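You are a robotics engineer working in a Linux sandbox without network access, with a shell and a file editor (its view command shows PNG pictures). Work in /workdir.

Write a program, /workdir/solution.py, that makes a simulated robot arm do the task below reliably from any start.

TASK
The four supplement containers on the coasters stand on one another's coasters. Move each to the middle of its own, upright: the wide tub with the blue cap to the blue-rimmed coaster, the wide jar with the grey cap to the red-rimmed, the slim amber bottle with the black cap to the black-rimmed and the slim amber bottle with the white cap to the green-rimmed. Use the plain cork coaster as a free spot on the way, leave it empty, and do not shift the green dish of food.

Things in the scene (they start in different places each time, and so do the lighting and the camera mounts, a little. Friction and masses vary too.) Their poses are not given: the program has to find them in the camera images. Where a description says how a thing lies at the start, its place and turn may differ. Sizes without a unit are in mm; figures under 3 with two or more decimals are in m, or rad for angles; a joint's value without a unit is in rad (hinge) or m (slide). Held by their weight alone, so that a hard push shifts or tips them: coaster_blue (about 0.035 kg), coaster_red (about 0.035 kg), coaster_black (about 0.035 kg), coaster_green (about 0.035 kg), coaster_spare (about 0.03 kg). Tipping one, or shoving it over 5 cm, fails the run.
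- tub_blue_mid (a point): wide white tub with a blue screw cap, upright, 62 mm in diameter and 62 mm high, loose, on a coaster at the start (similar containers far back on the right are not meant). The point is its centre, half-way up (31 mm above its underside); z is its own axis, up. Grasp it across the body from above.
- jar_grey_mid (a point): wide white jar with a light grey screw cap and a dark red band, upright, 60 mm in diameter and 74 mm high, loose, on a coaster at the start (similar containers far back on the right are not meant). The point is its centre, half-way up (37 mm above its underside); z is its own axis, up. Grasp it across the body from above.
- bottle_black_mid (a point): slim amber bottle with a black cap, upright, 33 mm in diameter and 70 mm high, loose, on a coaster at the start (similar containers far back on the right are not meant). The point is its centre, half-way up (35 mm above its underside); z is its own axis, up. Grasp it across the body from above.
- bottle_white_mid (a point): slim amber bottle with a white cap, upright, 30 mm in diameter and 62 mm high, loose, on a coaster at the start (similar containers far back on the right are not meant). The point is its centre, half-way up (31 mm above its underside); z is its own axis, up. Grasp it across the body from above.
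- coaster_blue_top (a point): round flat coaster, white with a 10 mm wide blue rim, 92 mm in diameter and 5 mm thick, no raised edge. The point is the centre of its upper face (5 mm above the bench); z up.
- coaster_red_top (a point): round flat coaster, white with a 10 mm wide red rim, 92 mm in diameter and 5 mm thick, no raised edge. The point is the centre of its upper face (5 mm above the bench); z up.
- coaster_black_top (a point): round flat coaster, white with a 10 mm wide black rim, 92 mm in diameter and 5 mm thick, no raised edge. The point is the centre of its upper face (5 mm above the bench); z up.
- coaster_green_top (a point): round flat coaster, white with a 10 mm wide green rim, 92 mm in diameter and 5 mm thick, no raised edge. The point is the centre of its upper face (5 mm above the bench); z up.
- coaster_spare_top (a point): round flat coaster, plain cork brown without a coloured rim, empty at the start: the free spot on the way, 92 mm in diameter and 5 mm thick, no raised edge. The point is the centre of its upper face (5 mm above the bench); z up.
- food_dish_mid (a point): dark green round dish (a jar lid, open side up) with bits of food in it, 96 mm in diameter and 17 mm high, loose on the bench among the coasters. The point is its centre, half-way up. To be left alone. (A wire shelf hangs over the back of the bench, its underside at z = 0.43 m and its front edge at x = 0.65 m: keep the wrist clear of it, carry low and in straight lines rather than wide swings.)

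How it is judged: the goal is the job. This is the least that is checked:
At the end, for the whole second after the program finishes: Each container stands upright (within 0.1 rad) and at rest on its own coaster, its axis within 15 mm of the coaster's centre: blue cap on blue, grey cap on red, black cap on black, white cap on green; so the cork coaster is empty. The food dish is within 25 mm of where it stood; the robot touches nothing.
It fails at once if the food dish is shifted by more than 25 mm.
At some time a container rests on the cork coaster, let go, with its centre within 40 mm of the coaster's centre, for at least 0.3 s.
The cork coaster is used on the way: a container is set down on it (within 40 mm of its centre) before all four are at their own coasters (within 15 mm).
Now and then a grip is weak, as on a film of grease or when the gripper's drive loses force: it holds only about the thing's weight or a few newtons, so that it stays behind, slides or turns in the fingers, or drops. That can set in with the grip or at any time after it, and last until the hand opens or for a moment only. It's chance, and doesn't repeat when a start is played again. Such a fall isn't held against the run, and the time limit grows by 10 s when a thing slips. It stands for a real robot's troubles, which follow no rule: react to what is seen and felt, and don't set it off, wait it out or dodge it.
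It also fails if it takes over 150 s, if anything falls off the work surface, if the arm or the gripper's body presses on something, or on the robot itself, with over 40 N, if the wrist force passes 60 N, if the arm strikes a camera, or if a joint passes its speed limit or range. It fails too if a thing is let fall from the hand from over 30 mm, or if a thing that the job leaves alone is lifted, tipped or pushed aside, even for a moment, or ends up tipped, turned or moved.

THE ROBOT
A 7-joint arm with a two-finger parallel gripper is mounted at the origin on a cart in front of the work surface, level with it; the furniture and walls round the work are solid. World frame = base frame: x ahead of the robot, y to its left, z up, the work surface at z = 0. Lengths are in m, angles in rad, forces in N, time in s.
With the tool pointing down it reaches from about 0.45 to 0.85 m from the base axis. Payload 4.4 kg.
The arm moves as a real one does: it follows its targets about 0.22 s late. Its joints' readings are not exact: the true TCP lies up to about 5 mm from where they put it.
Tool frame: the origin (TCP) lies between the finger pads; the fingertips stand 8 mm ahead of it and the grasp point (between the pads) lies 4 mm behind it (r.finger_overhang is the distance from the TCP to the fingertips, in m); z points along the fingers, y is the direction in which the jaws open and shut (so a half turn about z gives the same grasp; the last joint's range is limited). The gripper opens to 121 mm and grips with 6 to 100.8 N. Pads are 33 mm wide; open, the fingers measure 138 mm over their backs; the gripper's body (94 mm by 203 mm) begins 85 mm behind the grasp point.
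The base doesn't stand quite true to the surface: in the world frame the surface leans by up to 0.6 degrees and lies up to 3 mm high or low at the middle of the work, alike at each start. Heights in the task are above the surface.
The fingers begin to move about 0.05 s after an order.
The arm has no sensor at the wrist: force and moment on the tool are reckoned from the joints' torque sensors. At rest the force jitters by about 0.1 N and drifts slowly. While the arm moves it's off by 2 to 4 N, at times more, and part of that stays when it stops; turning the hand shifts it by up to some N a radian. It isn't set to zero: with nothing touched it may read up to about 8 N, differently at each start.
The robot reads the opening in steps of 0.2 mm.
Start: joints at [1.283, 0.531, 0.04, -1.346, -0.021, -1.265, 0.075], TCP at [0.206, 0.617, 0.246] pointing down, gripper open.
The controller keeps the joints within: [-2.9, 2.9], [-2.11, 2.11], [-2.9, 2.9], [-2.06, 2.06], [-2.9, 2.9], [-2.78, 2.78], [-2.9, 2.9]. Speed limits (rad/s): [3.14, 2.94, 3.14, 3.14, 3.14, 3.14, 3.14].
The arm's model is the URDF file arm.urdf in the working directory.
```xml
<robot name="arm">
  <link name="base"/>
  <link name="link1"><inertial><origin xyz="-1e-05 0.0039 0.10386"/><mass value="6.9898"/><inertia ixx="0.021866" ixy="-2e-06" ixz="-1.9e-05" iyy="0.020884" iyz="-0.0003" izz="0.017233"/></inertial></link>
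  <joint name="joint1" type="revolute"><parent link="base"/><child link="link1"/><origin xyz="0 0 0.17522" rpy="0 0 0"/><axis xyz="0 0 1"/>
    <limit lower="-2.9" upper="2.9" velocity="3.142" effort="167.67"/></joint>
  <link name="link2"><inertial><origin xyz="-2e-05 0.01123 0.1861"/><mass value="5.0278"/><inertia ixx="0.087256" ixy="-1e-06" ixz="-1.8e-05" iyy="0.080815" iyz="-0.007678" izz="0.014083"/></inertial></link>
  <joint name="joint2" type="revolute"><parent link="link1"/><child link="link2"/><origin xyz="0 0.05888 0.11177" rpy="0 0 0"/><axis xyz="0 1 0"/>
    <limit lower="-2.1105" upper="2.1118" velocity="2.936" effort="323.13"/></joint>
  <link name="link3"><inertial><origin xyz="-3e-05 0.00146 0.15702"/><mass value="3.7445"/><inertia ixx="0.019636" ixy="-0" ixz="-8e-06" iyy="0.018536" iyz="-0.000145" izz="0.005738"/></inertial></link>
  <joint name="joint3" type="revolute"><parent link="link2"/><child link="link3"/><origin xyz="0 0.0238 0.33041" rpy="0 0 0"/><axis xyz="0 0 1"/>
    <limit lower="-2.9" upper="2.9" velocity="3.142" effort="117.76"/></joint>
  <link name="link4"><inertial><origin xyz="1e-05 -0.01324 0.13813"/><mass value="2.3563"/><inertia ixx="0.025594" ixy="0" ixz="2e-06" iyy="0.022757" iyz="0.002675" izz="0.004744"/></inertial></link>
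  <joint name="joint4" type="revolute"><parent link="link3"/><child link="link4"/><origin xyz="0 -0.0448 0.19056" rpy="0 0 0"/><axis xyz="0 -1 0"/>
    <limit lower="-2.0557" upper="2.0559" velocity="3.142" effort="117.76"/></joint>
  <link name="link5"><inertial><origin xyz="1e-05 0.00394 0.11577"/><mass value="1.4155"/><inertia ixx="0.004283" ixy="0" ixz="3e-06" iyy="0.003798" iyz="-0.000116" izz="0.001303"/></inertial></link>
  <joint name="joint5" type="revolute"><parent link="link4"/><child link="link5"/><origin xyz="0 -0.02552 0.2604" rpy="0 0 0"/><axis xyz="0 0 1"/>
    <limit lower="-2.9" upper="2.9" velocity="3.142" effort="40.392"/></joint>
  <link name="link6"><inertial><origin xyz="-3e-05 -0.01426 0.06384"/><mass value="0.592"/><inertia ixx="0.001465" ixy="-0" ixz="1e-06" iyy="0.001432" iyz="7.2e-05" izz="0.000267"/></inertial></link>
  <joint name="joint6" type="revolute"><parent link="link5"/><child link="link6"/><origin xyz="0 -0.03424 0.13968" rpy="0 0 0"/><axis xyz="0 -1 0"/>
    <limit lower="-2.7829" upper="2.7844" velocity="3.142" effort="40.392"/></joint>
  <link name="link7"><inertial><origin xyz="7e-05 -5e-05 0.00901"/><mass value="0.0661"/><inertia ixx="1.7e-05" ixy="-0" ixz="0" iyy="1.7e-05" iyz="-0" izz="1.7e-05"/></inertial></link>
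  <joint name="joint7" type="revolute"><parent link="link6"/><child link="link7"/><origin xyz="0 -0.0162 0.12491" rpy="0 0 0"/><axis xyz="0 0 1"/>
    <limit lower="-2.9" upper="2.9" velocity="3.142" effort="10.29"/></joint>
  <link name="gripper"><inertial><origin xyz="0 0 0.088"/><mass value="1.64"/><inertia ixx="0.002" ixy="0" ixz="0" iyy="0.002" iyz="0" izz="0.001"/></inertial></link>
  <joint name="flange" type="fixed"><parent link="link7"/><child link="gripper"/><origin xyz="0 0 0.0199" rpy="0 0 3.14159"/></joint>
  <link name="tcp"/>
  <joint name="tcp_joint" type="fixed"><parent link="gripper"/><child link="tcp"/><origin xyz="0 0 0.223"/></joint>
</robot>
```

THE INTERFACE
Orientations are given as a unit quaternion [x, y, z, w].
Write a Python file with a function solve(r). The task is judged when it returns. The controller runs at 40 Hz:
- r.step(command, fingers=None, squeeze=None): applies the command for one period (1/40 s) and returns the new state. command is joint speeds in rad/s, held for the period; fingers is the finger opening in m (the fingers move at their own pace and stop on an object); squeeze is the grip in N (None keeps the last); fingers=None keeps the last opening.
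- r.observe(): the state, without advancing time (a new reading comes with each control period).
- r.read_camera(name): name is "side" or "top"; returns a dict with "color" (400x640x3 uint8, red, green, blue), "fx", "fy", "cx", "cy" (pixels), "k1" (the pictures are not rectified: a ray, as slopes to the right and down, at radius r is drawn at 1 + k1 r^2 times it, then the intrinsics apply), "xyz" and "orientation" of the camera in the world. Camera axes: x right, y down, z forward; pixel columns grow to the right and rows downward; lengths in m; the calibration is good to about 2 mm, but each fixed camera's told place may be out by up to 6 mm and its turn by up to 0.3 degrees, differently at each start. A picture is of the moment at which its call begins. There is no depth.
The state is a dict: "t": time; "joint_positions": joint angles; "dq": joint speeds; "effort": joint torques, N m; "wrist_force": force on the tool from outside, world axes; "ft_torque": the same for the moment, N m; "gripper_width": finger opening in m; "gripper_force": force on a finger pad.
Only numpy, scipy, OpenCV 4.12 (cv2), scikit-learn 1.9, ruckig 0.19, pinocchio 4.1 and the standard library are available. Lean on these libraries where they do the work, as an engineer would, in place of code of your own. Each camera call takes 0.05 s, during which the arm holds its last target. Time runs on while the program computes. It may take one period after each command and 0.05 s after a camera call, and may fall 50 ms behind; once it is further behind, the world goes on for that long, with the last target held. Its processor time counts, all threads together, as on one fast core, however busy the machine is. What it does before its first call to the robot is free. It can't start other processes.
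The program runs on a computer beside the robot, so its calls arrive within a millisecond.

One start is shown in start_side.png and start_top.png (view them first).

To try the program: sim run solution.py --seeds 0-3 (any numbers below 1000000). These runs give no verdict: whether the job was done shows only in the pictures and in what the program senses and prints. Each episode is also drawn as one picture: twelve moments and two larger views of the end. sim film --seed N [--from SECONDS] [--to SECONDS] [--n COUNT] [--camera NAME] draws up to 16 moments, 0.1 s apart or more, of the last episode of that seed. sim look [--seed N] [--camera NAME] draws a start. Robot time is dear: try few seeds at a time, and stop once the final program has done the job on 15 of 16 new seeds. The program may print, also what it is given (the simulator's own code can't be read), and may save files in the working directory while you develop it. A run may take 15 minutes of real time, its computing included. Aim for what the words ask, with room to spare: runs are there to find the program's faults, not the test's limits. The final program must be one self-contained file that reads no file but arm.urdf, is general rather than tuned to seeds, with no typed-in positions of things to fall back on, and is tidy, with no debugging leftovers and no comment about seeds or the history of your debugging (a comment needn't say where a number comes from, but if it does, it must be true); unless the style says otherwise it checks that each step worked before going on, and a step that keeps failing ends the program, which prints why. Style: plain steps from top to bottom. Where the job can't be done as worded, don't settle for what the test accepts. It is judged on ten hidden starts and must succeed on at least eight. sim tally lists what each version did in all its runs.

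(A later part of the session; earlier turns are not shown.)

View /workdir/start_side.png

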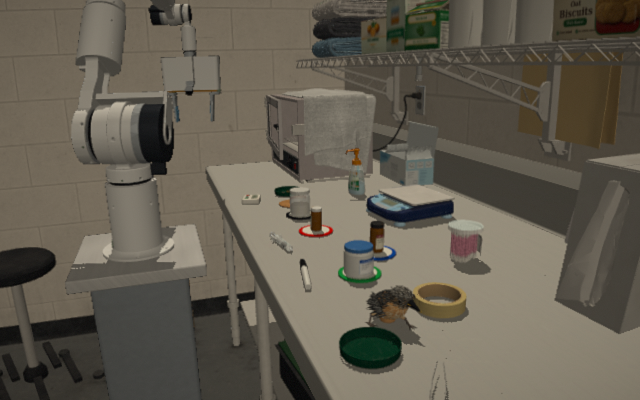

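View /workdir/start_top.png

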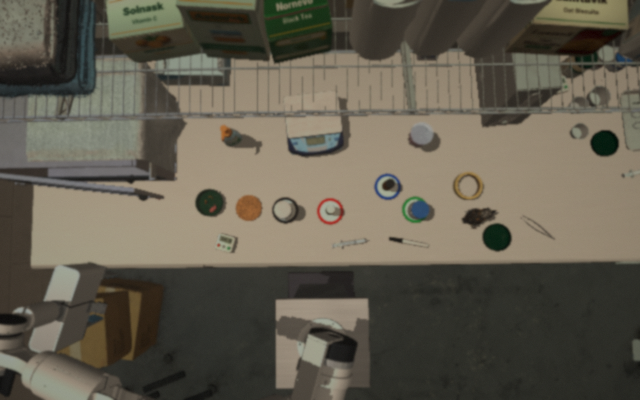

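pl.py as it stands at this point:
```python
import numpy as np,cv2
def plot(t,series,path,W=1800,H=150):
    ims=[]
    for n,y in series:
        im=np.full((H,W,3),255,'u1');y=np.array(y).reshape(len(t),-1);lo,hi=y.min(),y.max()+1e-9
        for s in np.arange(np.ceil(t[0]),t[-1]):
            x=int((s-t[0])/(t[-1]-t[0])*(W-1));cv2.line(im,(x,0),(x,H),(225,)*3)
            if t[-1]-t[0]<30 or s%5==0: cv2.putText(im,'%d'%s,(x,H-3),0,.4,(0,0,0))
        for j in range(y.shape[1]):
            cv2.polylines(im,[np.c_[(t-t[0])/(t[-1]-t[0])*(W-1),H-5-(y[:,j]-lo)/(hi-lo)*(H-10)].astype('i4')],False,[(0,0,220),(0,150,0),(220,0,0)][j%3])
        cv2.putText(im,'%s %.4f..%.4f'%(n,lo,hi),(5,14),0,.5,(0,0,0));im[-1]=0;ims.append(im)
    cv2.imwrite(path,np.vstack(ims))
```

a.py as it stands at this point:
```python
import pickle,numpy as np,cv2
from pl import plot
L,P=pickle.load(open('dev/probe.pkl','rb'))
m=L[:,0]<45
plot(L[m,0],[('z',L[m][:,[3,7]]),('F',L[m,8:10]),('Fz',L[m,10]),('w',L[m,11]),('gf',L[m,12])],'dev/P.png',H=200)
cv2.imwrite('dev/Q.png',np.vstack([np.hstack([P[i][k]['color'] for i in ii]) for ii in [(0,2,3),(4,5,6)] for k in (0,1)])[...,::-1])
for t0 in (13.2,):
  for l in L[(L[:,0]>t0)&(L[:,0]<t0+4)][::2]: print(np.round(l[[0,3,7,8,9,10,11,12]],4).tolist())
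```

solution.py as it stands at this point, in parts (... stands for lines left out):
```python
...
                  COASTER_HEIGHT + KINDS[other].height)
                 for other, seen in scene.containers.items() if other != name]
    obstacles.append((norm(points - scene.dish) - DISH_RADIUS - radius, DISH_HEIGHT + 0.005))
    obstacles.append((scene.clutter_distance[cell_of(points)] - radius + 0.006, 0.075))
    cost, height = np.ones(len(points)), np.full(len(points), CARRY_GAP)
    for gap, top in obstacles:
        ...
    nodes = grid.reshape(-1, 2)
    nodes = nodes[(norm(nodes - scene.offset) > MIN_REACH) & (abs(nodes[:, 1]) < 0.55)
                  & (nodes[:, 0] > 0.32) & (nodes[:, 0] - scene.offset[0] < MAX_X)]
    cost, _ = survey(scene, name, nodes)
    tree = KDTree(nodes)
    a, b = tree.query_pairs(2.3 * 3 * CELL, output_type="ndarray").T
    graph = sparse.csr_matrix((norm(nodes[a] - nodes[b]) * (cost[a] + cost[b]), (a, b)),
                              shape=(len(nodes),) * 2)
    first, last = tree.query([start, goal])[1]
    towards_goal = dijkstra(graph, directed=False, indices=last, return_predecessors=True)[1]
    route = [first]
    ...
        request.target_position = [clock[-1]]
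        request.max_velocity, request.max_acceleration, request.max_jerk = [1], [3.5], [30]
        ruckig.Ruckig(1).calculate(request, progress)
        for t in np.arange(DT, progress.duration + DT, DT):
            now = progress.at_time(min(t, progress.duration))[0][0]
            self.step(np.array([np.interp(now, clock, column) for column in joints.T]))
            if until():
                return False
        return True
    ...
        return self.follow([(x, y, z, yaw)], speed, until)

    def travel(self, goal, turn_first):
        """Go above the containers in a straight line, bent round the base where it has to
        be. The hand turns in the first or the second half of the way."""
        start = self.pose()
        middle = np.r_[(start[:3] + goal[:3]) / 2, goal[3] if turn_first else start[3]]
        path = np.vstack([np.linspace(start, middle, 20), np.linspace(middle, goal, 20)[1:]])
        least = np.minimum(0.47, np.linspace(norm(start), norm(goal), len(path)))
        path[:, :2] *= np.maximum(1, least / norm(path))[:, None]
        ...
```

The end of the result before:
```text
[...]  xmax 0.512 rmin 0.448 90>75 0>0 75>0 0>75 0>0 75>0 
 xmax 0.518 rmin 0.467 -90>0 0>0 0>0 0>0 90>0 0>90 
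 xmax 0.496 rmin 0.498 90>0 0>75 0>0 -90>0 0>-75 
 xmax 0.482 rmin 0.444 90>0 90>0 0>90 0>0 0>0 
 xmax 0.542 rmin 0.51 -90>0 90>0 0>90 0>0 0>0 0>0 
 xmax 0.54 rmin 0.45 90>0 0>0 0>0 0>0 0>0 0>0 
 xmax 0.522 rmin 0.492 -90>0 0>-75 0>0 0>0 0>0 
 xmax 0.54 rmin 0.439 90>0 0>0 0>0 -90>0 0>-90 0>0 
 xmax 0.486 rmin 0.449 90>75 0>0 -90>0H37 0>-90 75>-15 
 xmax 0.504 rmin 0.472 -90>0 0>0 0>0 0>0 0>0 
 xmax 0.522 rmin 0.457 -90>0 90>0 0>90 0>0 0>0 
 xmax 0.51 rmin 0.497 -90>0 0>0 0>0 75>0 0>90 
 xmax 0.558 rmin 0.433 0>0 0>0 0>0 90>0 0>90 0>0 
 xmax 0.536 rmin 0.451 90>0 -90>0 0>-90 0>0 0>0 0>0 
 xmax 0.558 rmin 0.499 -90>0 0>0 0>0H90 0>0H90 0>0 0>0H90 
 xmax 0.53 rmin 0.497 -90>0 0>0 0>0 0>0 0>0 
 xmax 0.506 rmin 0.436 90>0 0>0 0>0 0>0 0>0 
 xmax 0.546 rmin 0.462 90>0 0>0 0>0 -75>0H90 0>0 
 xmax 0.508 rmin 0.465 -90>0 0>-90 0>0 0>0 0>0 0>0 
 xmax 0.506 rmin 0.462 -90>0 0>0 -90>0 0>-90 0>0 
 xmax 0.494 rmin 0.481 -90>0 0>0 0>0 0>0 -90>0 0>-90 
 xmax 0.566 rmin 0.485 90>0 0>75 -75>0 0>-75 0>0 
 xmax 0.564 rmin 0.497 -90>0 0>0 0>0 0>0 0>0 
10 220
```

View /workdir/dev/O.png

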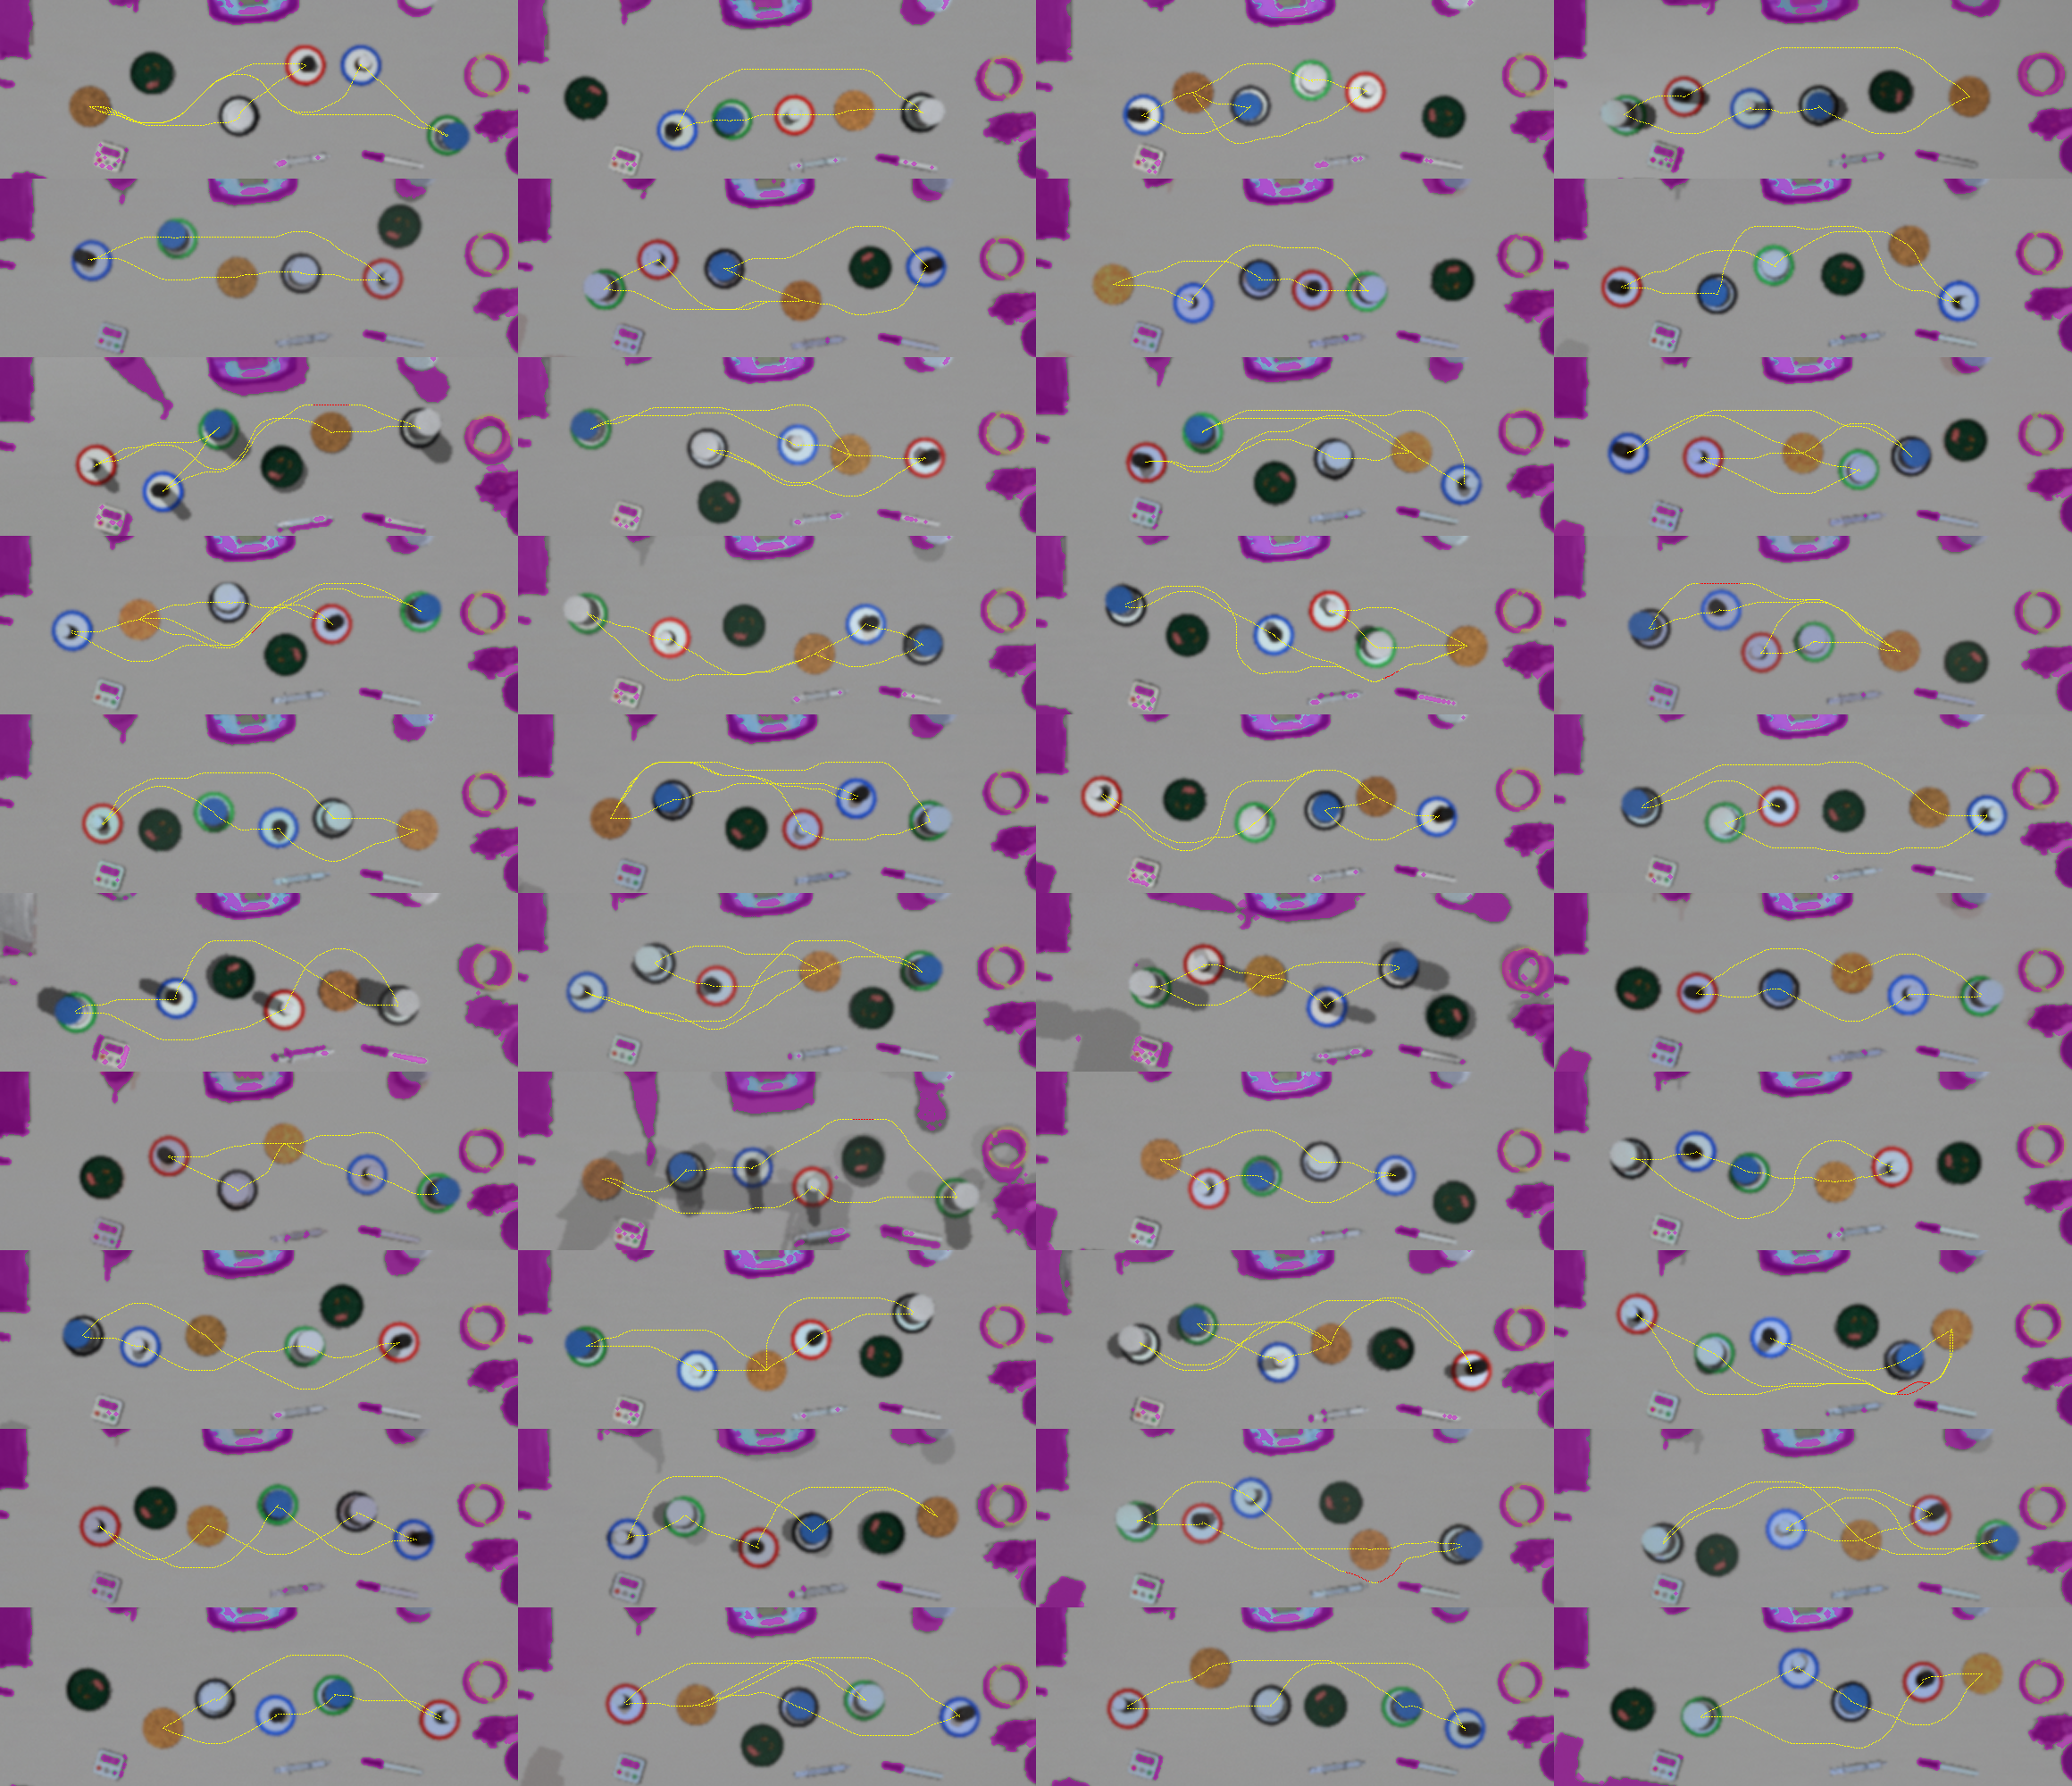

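```bash
cd /workdir; cat > ed.py <<'E'
s=open('/workdir/solution.py').read()
def rep(a,b):
    global s
    assert s.count(a)==1,a
    s=s.replace(a,b)
    open('/workdir/solution.py','w').write(s)
E
python - <<'E'
from ed import rep
rep('''        for t in np.arange(DT, progress.duration + DT, DT):
            now = progress.at_time(min(t, progress.duration))[0][0]
            self.step(np.array([np.interp(now, clock, column) for column in joints.T]))
''','''        ticks = np.clip(np.arange(-2 * DT, progress.duration + 3 * DT, DT), 0, progress.duration)
        along = [progress.at_time(t)[0][0] for t in ticks]
        targets = np.column_stack([np.interp(along, clock, column) for column in joints.T])
        for q in ndimage.gaussian_filter1d(targets, 2, axis=0, mode="nearest"):
            self.step(q)
''')
rep('''        """Go above the containers in a straight line, bent round the base where it has to
        be. The hand turns in the first or the second half of the way."""''','''        """Go above the containers in two straight legs, bent round the base where they
        have to be and clear of the bench's ends. The hand turns on one of the legs."""''')
rep('''        path = np.vstack([np.linspace(start, middle''','''        middle[1] = np.clip(middle[1], -0.33, 0.33)
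        path = np.vstack([np.linspace(start, middle''')
rep('''    cost, _ = survey(scene, name, nodes)
''','''    cost, _ = survey(scene, name, nodes)
    for end, yaw in ((start, pick_yaw), (goal, place_yaw)):  # room for the hand to turn
        if yaw != 0:
            overhang = np.maximum(nodes[:, 0] + BODY_LENGTH / 2 - BODY_LIMITS[0], 0)
            cost += 500 * overhang * (norm(nodes - end) < 0.13)
''')
rep("- radius + 0.006, 0.075","- radius + 0.003, 0.075")
E
export OMP_NUM_THREADS=1; python off2.py | cut -c1-120
cat > harness.txt <<'E'

import pickle as _p, time as _t
_solve=solve
class _R:
    def __init__(s,r): s.r=r;s.finger_overhang=r.finger_overhang;s.log=[];s.pics=[]
    def observe(s): return s.r.observe()
    def read_camera(s,n):
        c=s.r.read_camera(n);s.pics.append(c);return c
    def step(s,c,**k):
        o=s.r.step(c,**k);s.log.append(np.r_[o['t'],o['joint_positions'],o['wrist_force'],o['gripper_width'],o['gripper_force']]);return o
_look=Scene.look
def _l(self,m,l,sp):
    try: _look(self,m,l,sp)
    finally: print('    off',(self.offset*1e3).round(1),'land',((self.containers[m].xy-l)*1e3).round(1),'misfit',[round(float(c.misfit),3) for c in self.containers.values()])
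Scene.look=_l
_carry=carry
def carry(arm,path,z):
    n=len(arm.r.log);w=arm.state['gripper_width'];o=_carry(arm,path,z);L=np.array(arm.r.log[n:])
    print('    carry t=%.1f-%.1f w0 %.1f dw %.1f..%.1f gf>=%.1f zmax %.0f'%(L[0,0],L[-1,0],w*1e3,(L[:,11].min()-w)*1e3,(L[:,11].max()-w)*1e3,L[:,12].min(),(path[:,2].max()-z)*1e3));return o
_sd=set_down
def set_down(arm,kind,z):
    _sd(arm,kind,z);print('    down at %.1f'%((arm.pose()[2]-z-.005)*1e3))
def solve(r):
    R=_R(r)
    try:_solve(R)
    finally:
        f='dev/r_%d.pkl'%(_t.time_ns()//10**6%10**9);print(f);_p.dump((np.array(R.log),R.pics),open(f,'wb'))
E
cat solution.py harness.txt > logged.py; sim run logged.py --seeds 0-3
```

```text
[0.67207224 0.30682359 0.14258997] [0.49874943 0.51348678 0.10062255] [0.56482928 0.50929038 0.02584212]
101 {'-spd': -1.631, '-acc': -26.158, 'lim': 0.126, 'oven': 0.093, 'shelf': 0.046, 'noz': 0.103} done; mm from the middl
72 {'-spd': -1.611, '-acc': -25.691, 'lim': 0.122, 'oven': 0.137, 'shelf': 0.055, 'noz': 0.126} done; mm from the middle
85 {'-spd': -1.615, '-acc': -26.255, 'lim': 0.074, 'oven': 0.071, 'shelf': 0.054, 'noz': 0.104} done; mm from the middle
76 {'-spd': -1.61, '-acc': -26.246, 'lim': 0.113, 'oven': 0.045, 'shelf': 0.018, 'noz': 0.069} done; mm from the middle:
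73 {'-spd': -1.604, '-acc': -25.802, 'lim': 0.163, 'oven': 0.083, 'shelf': 0.035, 'noz': 0.04} done; mm from the middle:
91 {'-spd': -1.61, '-acc': -26.166, 'lim': 0.102, 'oven': 0.085, 'shelf': 0.024, 'noz': 0.084} done; mm from the middle:
74 {'-spd': -1.611, '-acc': -26.249, 'lim': 0.138, 'oven': 0.056, 'shelf': 0.062, 'noz': 0.077} done; mm from the middle
79 {'-spd': -1.611, '-acc': -25.653, 'lim': 0.169, 'oven': 0.035, 'shelf': 0.015, 'noz': 0.067} done; mm from the middle
79 {'-spd': -1.618, '-acc': -25.933, 'lim': 0.134, 'oven': 0.045, 'shelf': 0.023, 'noz': 0.115} done; mm from the middle
93 {'-spd': -1.605, '-acc': -26.209, 'lim': 0.104, 'oven': 0.046, 'shelf': 0.02, 'noz': 0.039} done; mm from the middle:
94 {'-spd': -1.629, '-acc': -25.6, 'lim': 0.162, 'oven': 0.079, 'shelf': 0.034, 'noz': 0.066} done; mm from the middle: 
92 {'-spd': -1.605, '-acc': -25.553, 'lim': 0.066, 'oven': 0.048, 'shelf': 0.025, 'noz': 0.044} done; mm from the middle
97 {'-spd': -1.621, '-acc': -25.831, 'lim': 0.147, 'oven': 0.044, 'shelf': 0.023, 'noz': 0.077} done; mm from the middle
89 {'-spd': -1.631, '-acc': -25.695, 'lim': 0.075, 'oven': 0.039, 'shelf': 0.076, 'noz': 0.066} done; mm from the middle
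98 {'-spd': -1.619, '-acc': -25.438, 'lim': 0.066, 'oven': 0.03, 'shelf': 0.019, 'noz': 0.037} done; mm from the middle:
90 {'-spd': -1.615, '-acc': -24.717, 'lim': 0.133, 'oven': 0.047, 'shelf': 0.013, 'noz': 0.031} done; mm from the middle
76 {'-spd': -1.616, '-acc': -25.013, 'lim': 0.082, 'oven': 0.062, 'shelf': 0.041, 'noz': 0.067} done; mm from the middle
98 {'-spd': -1.615, '-acc': -25.995, 'lim': 0.126, 'oven': 0.098, 'shelf': 0.023, 'noz': 0.068} done; mm from the middle
91 {'-spd': -1.619, '-acc': -25.137, 'lim': 0.142, 'oven': 0.03, 'shelf': 0.041, 'noz': 0.079} done; mm from the middle:
79 {'-spd': -1.613, '-acc': -26.196, 'lim': 0.068, 'oven': 0.082, 'shelf': 0.021, 'noz': 0.045} done; mm from the middle
76 {'-spd': -1.614, '-acc': -26.254, 'lim': 0.066, 'oven': 0.057, 'shelf': 0.039, 'noz': 0.113} done; mm from the middle
95 {'-spd': -1.62, '-acc': -25.779, 'lim': 0.099, 'oven': 0.034, 'shelf': 0.021, 'noz': 0.048} done; mm from the middle:
83 {'-spd': -1.614, '-acc': -26.234, 'lim': 0.13, 'oven': 0.088, 'shelf': 0.056, 'noz': 0.077} done; mm from the middle:
74 {'-spd': -1.615, '-acc': -25.769, 'lim': 0.106, 'oven': 0.125, 'shelf': 0.035, 'noz': 0.091} done; mm from the middle
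86 {'-spd': -1.622, '-acc': -26.111, 'lim': 0.119, 'oven': 0.123, 'shelf': 0.046, 'noz': 0.113} done; mm from the middle
78 {'-spd': -1.627, '-acc': -26.247, 'lim': 0.074, 'oven': 0.082, 'shelf': 0.023, 'noz': 0.106} done; mm from the middle
71 {'-spd': -1.611, '-acc': -25.252, 'lim': 0.09, 'oven': 0.1, 'shelf': 0.047, 'noz': 0.091} done; mm from the middle: b
75 {'-spd': -1.641, '-acc': -25.449, 'lim': 0.074, 'oven': 0.056, 'shelf': 0.064, 'noz': 0.06} done; mm from the middle:
77 {'-spd': -1.621, '-acc': -25.721, 'lim': 0.08, 'oven': 0.068, 'shelf': 0.085, 'noz': 0.061} done; mm from the middle:
89 {'-spd': -1.613, '-acc': -26.15, 'lim': 0.109, 'oven': 0.036, 'shelf': 0.022, 'noz': 0.058} done; mm from the middle:
94 {'-spd': -1.624, '-acc': -26.212, 'lim': 0.131, 'oven': 0.068, 'shelf': 0.024, 'noz': 0.076} done; mm from the middle
98 {'-spd': -1.617, '-acc': -25.508, 'lim': 0.074, 'oven': 0.014, 'shelf': 0.05, 'noz': 0.067} done; mm from the middle:
77 {'-spd': -1.613, '-acc': -25.574, 'lim': 0.078, 'oven': 0.055, 'shelf': 0.071, 'noz': 0.143} done; mm from the middle
75 {'-spd': -1.624, '-acc': -26.128, 'lim': 0.118, 'oven': 0.078, 'shelf': 0.013, 'noz': 0.031} done; mm from the middle
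77 {'-spd': -1.623, '-acc': -26.232, 'lim': 0.067, 'oven': 0.06, 'shelf': 0.025, 'noz': 0.043} done; mm from the middle:
93 {'-spd': -1.615, '-acc': -25.757, 'lim': 0.145, 'oven': 0.078, 'shelf': 0.028, 'noz': 0.069} done; mm from the middle
74 {'-spd': -1.62, '-acc': -25.123, 'lim': 0.086, 'oven': 0.127, 'shelf': 0.022, 'noz': 0.163} done; mm from the middle:
95 {'-spd': -1.613, '-acc': -25.51, 'lim': 0.149, 'oven': 0.073, 'shelf': 0.029, 'noz': 0.052} done; mm from the middle:
77 {'-spd': -1.622, '-acc': -26.249, 'lim': 0.165, 'oven': 0.088, 'shelf': 0.028, 'noz': 0.053} done; mm from the middle
76 {'-spd': -1.614, '-acc': -25.646, 'lim': 0.073, 'oven': 0.132, 'shelf': 0.046, 'noz': 0.129} done; mm from the middle
seed 0: ran (99.57 s, 3.82 s of it while the program computed)
  peaks (forces smoothed over 0.04 s; joint_speed as a share of its limit): {'wrist_N': 18.39, 'joint_speed': 0.51}
  printed:
        carry t=6.9-11.1 w0 57.1 dw 0.0..0.0 gf>=20.0 zmax 0
        down at 0.0
        off [0. 0.] land [5.9 6.6] misfit [0.042, 0.029, 0.076, 0.066]
    17 s: the grey-capped jar is 10.4 mm from the middle of the cork coaster
        carry t=22.0-24.8 w0 31.2 dw 0.0..0.0 gf>=20.0 zmax 0
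        down at -1.8
        off [5.7 1. ] land [-0.9  0.7] misfit [0.043, 0.028, 0.064, 0.066]
    30 s: the black-capped bottle is 1.2 mm from the middle of the black coaster
        carry t=35.3-40.6 w0 57.3 dw 0.0..0.0 gf>=19.9 zmax 0
        down at -6.0
        off [5.8 1.7] land [-1.1 -0.3] misfit [0.043, 0.063, 0.063, 0.065]
    46 s: the grey-capped jar is 2.0 mm from the middle of the red coaster
        carry t=51.4-59.2 w0 58.4 dw 0.0..0.0 gf>=17.7 zmax 0
        down at 2.4
        off [5.4 1.8] land [ 1.8 -0.3] misfit [0.028, 0.063, 0.063, 0.066]
    65 s: the blue-capped tub is 1.8 mm from the middle of the cork coaster
        carry t=70.3-73.6 w0 27.8 dw 0.0..0.0 gf>=20.0 zmax 0
        down at -4.8
        off [6.1 1.8] land [ 0.4 -1.5] misfit [0.027, 0.063, 0.064, 0.064]
    80 s: the white-capped bottle is 1.6 mm from the middle of the green coaster
        carry t=85.4-92.2 w0 58.9 dw 0.0..0.0 gf>=20.0 zmax 0
        down at -7.2
        off [5.8 1.6] land [-3. -3.] misfit [0.039, 0.062, 0.064, 0.064]
    98 s: the blue-capped tub is 5.1 mm from the middle of the blue coaster
    done; mm from the middle: blue 5.1, red 2.0, black 1.1, green 1.6
    dev/r_219144087.pkl
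seed 1: ran (82.27 s, 3.94 s of it while the program computed)
  peaks (forces smoothed over 0.04 s; joint_speed as a share of its limit): {'wrist_N': 24.53, 'joint_speed': 0.5}
  printed:
        carry t=7.8-10.4 w0 57.8 dw 0.0..0.0 gf>=20.0 zmax 0
        down at -0.9
        off [0. 0.] land [7.4 6.3] misfit [0.043, 0.028, 0.076, 0.031]
    15 s: the grey-capped jar is 11.3 mm from the middle of the cork coaster
        carry t=20.4-26.6 w0 32.2 dw 0.0..0.0 gf>=20.0 zmax 0
        down at -7.2
        off [1.3 5.9] land [ 3.2 -2.7] misfit [0.043, 0.028, 0.053, 0.03]
    32 s: the black-capped bottle is 4.2 mm from the middle of the black coaster
        carry t=37.1-39.4 w0 60.6 dw 0.0..0.0 gf>=20.0 zmax 0
        down at -1.8
        off [2.5 4.7] land [-0.3  6.7] misfit [0.041, 0.028, 0.052, 0.031]
    44 s: the blue-capped tub is 8.8 mm from the middle of the blue coaster
        carry t=48.7-50.2 w0 60.6 dw 0.0..0.0 gf>=20.0 zmax 0
        down at -2.7
        off [0.5 6.8] land [0.3 4.3] misfit [0.045, 0.027, 0.053, 0.03]
    55 s: the blue-capped tub is 4.3 mm from the middle of the blue coaster
        carry t=60.2-62.7 w0 28.6 dw 0.0..0.0 gf>=20.0 zmax 0
        down at -1.5
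        off [-0.4  7.8] land [-0.6  0.1] misfit [0.046, 0.027, 0.053, 0.046]
    68 s: the white-capped bottle is 0.7 mm from the middle of the green coaster
        carry t=72.9-75.3 w0 57.9 dw 0.0..0.0 gf>=20.0 zmax 0
        down at -1.5
        off [-0.5  7.9] land [ 0.5 -1. ] misfit [0.046, 0.038, 0.053, 0.046]
    81 s: the grey-capped jar is 1.1 mm from the middle of the red coaster
    done; mm from the middle: blue 4.6, red 1.1, black 4.1, green 0.7
    dev/r_219119802.pkl
seed 2: ran (83.53 s, 4.2 s of it while the program computed)
  peaks (forces smoothed over 0.04 s; joint_speed as a share of its limit): {'wrist_N': 18.75, 'joint_speed': 0.51}
  printed:
        carry t=6.8-13.3 w0 32.2 dw 0.0..0.0 gf>=19.8 zmax 0
        down at -8.1
        off [0. 0.] land [2.6 2.4] misfit [0.035, 0.046, 0.037, 0.042]
    19 s: the black-capped bottle is 2.6 mm from the middle of the cork coaster
        carry t=24.8-27.3 w0 57.9 dw 0.0..0.0 gf>=20.0 zmax 0
        down at -3.6
        off [4.1 1.9] land [-3.8  5.7] misfit [0.035, 0.034, 0.037, 0.043]
    33 s: the grey-capped jar is 6.9 mm from the middle of the red coaster
    no firm grip on the white-capped bottle
        off [4.9 4.6] land [-1.8 -0.6] misfit [0.035, 0.034, 0.037, 0.03]
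    40 s: the white-capped bottle is 280.9 mm from the middle of the green coaster
        carry t=44.6-48.2 w0 27.8 dw 0.0..0.0 gf>=19.8 zmax 0
        down at -0.6
        off [4.9 4.6] land [1.7 1.2] misfit [0.035, 0.034, 0.037, 0.041]
    54 s: the white-capped bottle is 2.1 mm from the middle of the green coaster
        carry t=59.1-61.7 w0 60.0 dw 0.0..0.0 gf>=20.0 zmax 0
        down at -1.2
        off [5.4 5.2] land [2.1 0.7] misfit [0.039, 0.034, 0.037, 0.041]
    67 s: the blue-capped tub is 2.3 mm from the middle of the blue coaster
        carry t=72.4-76.6 w0 32.2 dw 0.0..0.0 gf>=19.8 zmax 0
        down at 0.0
        off [5.5 5.3] land [2.1 1.7] misfit [0.039, 0.034, 0.038, 0.041]
    82 s: the black-capped bottle is 2.7 mm from the middle of the black coaster
    done; mm from the middle: blue 2.2, red 6.9, black 2.7, green 2.1
    dev/r_219122472.pkl
seed 3: ran (83.13 s, 3.88 s of it while the program computed)
  peaks (forces smoothed over 0.04 s; joint_speed as a share of its limit): {'wrist_N': 19.64, 'joint_speed': 0.51}
  printed:
        carry t=7.0-9.8 w0 60.3 dw 0.0..0.0 gf>=20.0 zmax 0
        down at -1.5
        off [0. 0.] land [ 6.3 -1.1] misfit [0.038, 0.059, 0.041, 0.052]
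    15 s: the blue-capped tub is 8.3 mm from the middle of the cork coaster
        carry t=19.2-22.6 w0 32.2 dw 0.0..0.0 gf>=20.0 zmax 0
        down at -4.5
        off [ 4.5 -1.3] land [ 2.1 -1.1] misfit [0.038, 0.059, 0.044, 0.052]
    28 s: the black-capped bottle is 2.4 mm from the middle of the black coaster
        carry t=32.4-34.7 w0 60.3 dw 0.0..0.0 gf>=20.0 zmax 0
        down at -1.8
        off [ 4.  -1.9] land [0.  2.8] misfit [0.053, 0.059, 0.044, 0.051]
    40 s: the blue-capped tub is 4.8 mm from the middle of the blue coaster
        carry t=44.6-48.2 w0 58.7 dw 0.0..0.0 gf>=20.0 zmax 0
        down at -0.6
        off [ 4.8 -1. ] land [-2.6 -0.5] misfit [0.053, 0.037, 0.044, 0.052]
    53 s: the grey-capped jar is 1.7 mm from the middle of the cork coaster
        carry t=58.2-60.6 w0 28.6 dw 0.0..0.0 gf>=19.9 zmax 0
        down at -1.5
        off [ 4.7 -1.1] land [ 0.1 -1.9] misfit [0.053, 0.036, 0.045, 0.036]
    66 s: the white-capped bottle is 1.9 mm from the middle of the green coaster
        carry t=71.2-75.9 w0 58.7 dw 0.0..0.0 gf>=20.0 zmax 0
        down at -5.7
        off [ 4.4 -1.5] land [ 2.9 -3.6] misfit [0.052, 0.054, 0.044, 0.036]
    81 s: the grey-capped jar is 6.0 mm from the middle of the red coaster
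    done; mm from the middle: blue 4.8, red 6.0, black 2.4, green 1.9
    dev/r_219120017.pkl
seed 0 drawn, picture: /workdir/pics/film_45_0.png
seed 1 drawn, picture: /workdir/pics/film_45_1.png
seed 2 drawn, picture: /workdir/pics/film_45_2.png
seed 3 drawn, picture: /workdir/pics/film_45_3.png
4 run
```

View /workdir/pics/film_45_2.png

```bash
cd /workdir; cat > a.py <<'E'
import pickle,numpy as np,sys,pinocchio as pin
from pl import plot
M=pin.buildModelFromUrdf('arm.urdf');D=M.createData();F=M.getFrameId('tcp')
L,P=pickle.load(open(sys.argv[1],'rb'));L=L[(L[:,0]>float(sys.argv[2]))&(L[:,0]<float(sys.argv[3]))]
def fk(q): pin.framesForwardKinematics(M,D,q);return D.oMf[F].translation.copy()
X=np.array([fk(l[1:8]) for l in L])
plot(L[:,0],[('xy',X[:,:2]),('z',np.minimum(X[:,2],.08)),('F',L[:,8:10]),('Fz',L[:,10]),('w',L[:,11]),('gf',L[:,12])],'dev/P.png',H=170)
if len(sys.argv)>4:
  for l,x in zip(L,X):
    if float(sys.argv[4])<l[0]<float(sys.argv[5]): print(np.r_[l[0],x*1e3,l[8:11],l[11]*1e3,l[12]].round(2).tolist())
E
python a.py dev/r_219122472.pkl 10 39 36 37.6
```

View /workdir/dev/P.png

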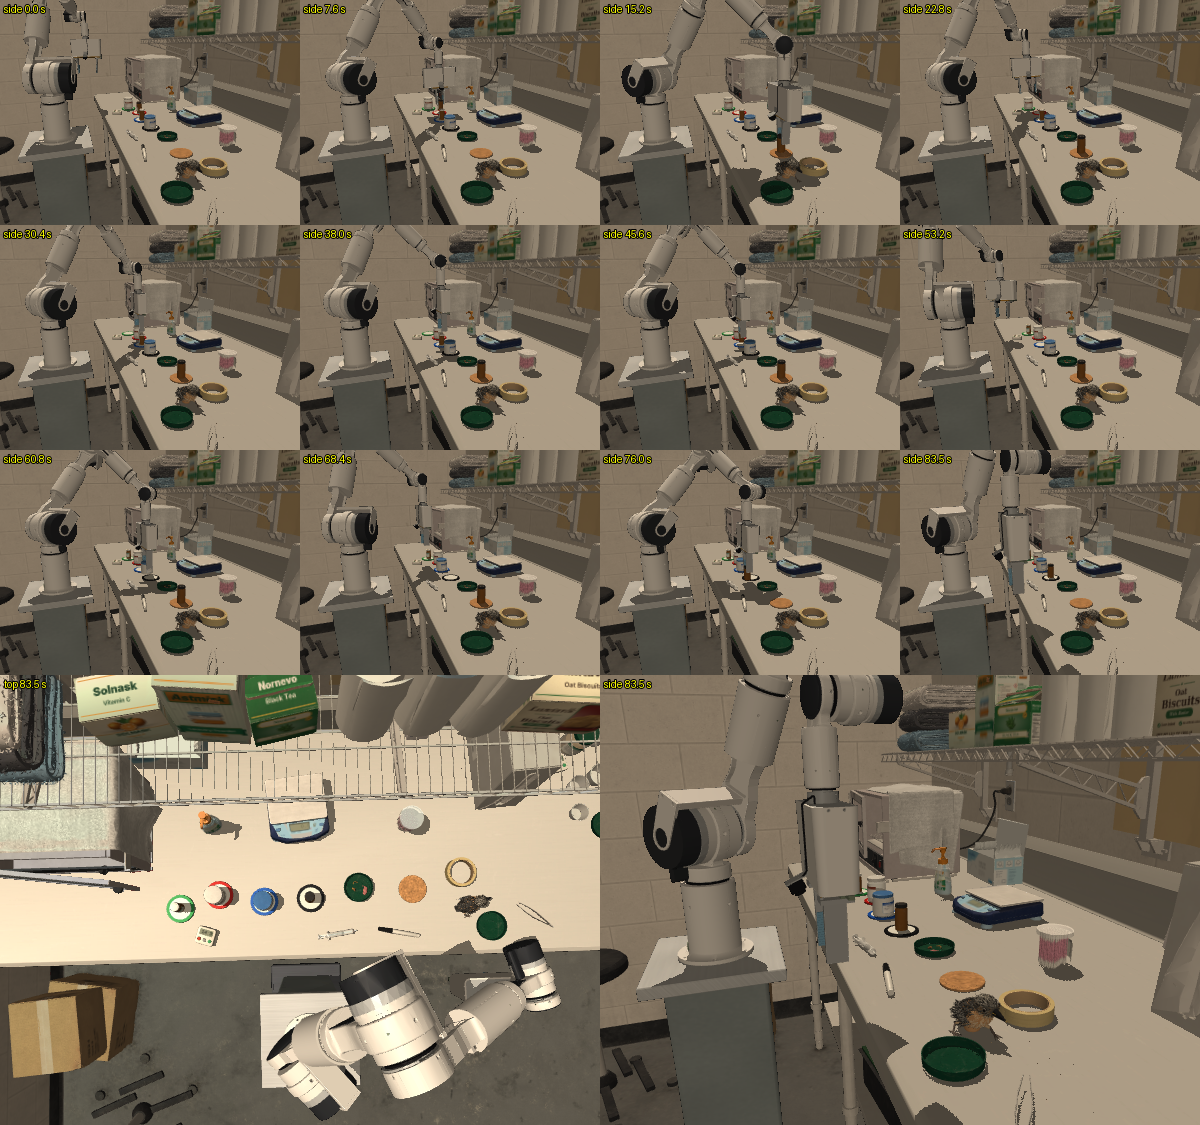

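```text
[36.02, 456.48, 133.59, 45.99, -1.35, -1.07, -4.12, 70.08, 0.0]
[36.05, 456.51, 133.63, 45.88, -1.36, -1.56, -4.38, 70.08, 0.0]
[36.08, 456.54, 133.66, 45.79, -1.36, -1.62, -4.35, 70.08, 0.0]
[36.1, 456.58, 133.69, 45.74, -1.64, -1.47, -4.25, 70.08, 0.0]
[36.12, 456.6, 133.72, 45.69, -1.89, -1.51, -4.21, 70.08, 0.0]
[36.15, 456.61, 133.73, 45.65, -2.22, -1.2, -4.3, 70.08, 0.0]
[36.17, 456.62, 133.75, 45.62, -2.09, -1.26, -4.34, 70.08, 0.0]
[36.2, 456.62, 133.76, 45.58, -2.03, -1.47, -4.35, 70.08, 0.0]
[36.22, 456.62, 133.76, 45.55, -2.06, -1.61, -4.32, 70.08, 0.0]
[36.25, 456.61, 133.76, 45.52, -1.94, -1.32, -4.12, 70.08, 0.0]
[36.28, 456.61, 133.75, 45.48, -2.03, -1.24, -4.32, 70.08, 0.0]
[36.3, 456.59, 133.74, 45.45, -1.96, -1.41, -4.45, 70.08, 0.0]
[36.33, 456.58, 133.74, 45.42, -2.07, -1.27, -4.18, 68.8, 0.0]
[36.35, 456.57, 133.73, 45.39, -2.35, -1.45, -4.13, 66.4, 0.0]
[36.38, 456.56, 133.71, 45.36, -2.56, -1.45, -4.12, 63.36, 0.0]
[36.4, 456.55, 133.7, 45.33, -2.67, -1.51, -4.28, 59.84, 0.0]
[36.42, 456.54, 133.69, 45.31, -2.7, -1.44, -4.2, 56.0, 0.0]
[36.45, 456.53, 133.68, 45.29, -2.7, -1.62, -3.96, 52.16, 0.0]
[36.48, 456.52, 133.67, 45.27, -2.64, -1.66, -3.9, 48.16, 0.0]
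[36.5, 456.52, 133.67, 45.25, -2.5, -1.53, -4.03, 44.0, 0.0]
[36.52, 456.51, 133.66, 45.24, -2.54, -1.69, -4.02, 40.0, 0.0]
[36.55, 456.5, 133.65, 45.23, -2.38, -1.87, -4.12, 35.84, 0.0]
[36.58, 456.5, 133.65, 45.22, -2.4, -1.88, -4.1, 31.84, 0.0]
[36.6, 456.51, 133.63, 45.22, -2.77, -2.46, -1.49, 28.8, 20.21]
[36.62, 456.51, 133.62, 45.22, -2.84, -2.88, -1.44, 28.64, 19.96]
[36.65, 456.52, 133.61, 45.22, -2.64, -2.65, -1.73, 28.64, 19.95]
[36.67, 456.52, 133.61, 45.22, -2.66, -2.52, -1.57, 28.64, 19.96]
[36.7, 456.52, 133.6, 45.22, -2.54, -2.42, -1.37, 28.64, 19.96]
[36.72, 456.52, 133.6, 45.22, -2.65, -2.41, -1.58, 28.64, 19.96]
[36.75, 456.52, 133.6, 45.22, -2.42, -2.37, -1.56, 28.64, 19.96]
[36.78, 456.5, 133.62, 45.2, -2.22, -1.8, -4.32, 27.84, 11.17]
[36.8, 456.5, 133.6, 45.2, -1.9, -2.24, -3.97, 28.0, 4.74]
[36.83, 456.48, 133.61, 45.18, -2.38, -2.08, -4.06, 28.0, 3.16]
[36.85, 456.49, 133.6, 45.17, -1.92, -2.07, -3.99, 28.0, 2.75]
[36.88, 456.48, 133.59, 45.16, -1.95, -2.18, -4.15, 28.16, 2.62]
[36.9, 456.48, 133.59, 45.15, -2.03, -2.16, -4.04, 28.16, 2.57]
[36.92, 456.48, 133.59, 45.14, -1.91, -2.18, -3.96, 28.16, 2.55]
[36.95, 456.47, 133.59, 45.14, -1.96, -2.16, -3.89, 28.16, 2.54]
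[36.98, 456.47, 133.59, 45.14, -1.96, -2.1, -3.94, 28.16, 2.54]
[37.0, 456.47, 133.59, 45.14, -1.83, -2.04, -3.93, 28.16, 2.54]
[37.02, 456.47, 133.59, 45.14, -1.87, -2.0, -4.07, 29.28, 0.0]
[37.05, 456.47, 133.59, 45.14, -1.95, -1.96, -3.92, 31.68, 0.0]
[37.08, 456.47, 133.59, 45.13, -1.89, -2.03, -4.16, 34.72, 0.0]
[37.1, 456.47, 133.59, 45.13, -1.95, -2.02, -4.03, 38.24, 0.0]
[37.12, 456.47, 133.59, 45.14, -1.86, -1.93, -4.01, 42.08, 0.0]
[37.15, 456.47, 133.59, 45.14, -1.82, -1.87, -4.21, 45.92, 0.0]
[37.17, 456.47, 133.59, 45.14, -1.86, -1.93, -4.08, 49.92, 0.0]
[37.2, 456.47, 133.59, 45.14, -1.8, -1.89, -4.17, 54.08, 0.0]
[37.22, 456.47, 133.58, 45.13, -1.73, -1.95, -4.06, 58.08, 0.0]
[37.25, 456.47, 133.59, 45.13, -1.75, -1.87, -4.08, 62.24, 0.0]
[37.28, 456.47, 133.59, 45.13, -1.79, -1.72, -4.18, 65.44, 0.0]
[37.3, 456.47, 133.59, 45.13, -1.76, -1.92, -4.09, 67.2, 0.0]
[37.33, 456.47, 133.59, 45.13, -1.78, -1.81, -4.14, 68.32, 0.0]
[37.35, 456.47, 133.59, 45.13, -1.8, -1.76, -3.99, 69.12, 0.0]
[37.38, 456.47, 133.59, 45.14, -1.86, -1.74, -4.11, 69.44, 0.0]
[37.4, 456.47, 133.59, 45.13, -1.78, -1.66, -4.01, 69.6, 0.0]
[37.42, 456.47, 133.59, 45.15, -1.87, -1.26, -4.48, 69.76, 0.0]
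[37.45, 456.51, 133.49, 45.25, -1.7, -1.19, -4.65, 69.92, 0.0]
[37.48, 456.5, 133.31, 45.5, -0.75, -1.98, -4.7, 69.92, 0.0]
[37.5, 456.34, 133.08, 45.93, -1.09, -2.48, -5.13, 69.92, 0.0]
[37.52, 456.07, 132.83, 46.57, -2.02, -2.05, -4.96, 69.92, 0.0]
[37.55, 455.79, 132.59, 47.45, -1.72, -1.5, -5.28, 69.92, 0.0]
[37.58, 455.61, 132.41, 48.63, -0.19, -2.2, -5.62, 69.92, 0.0]
```

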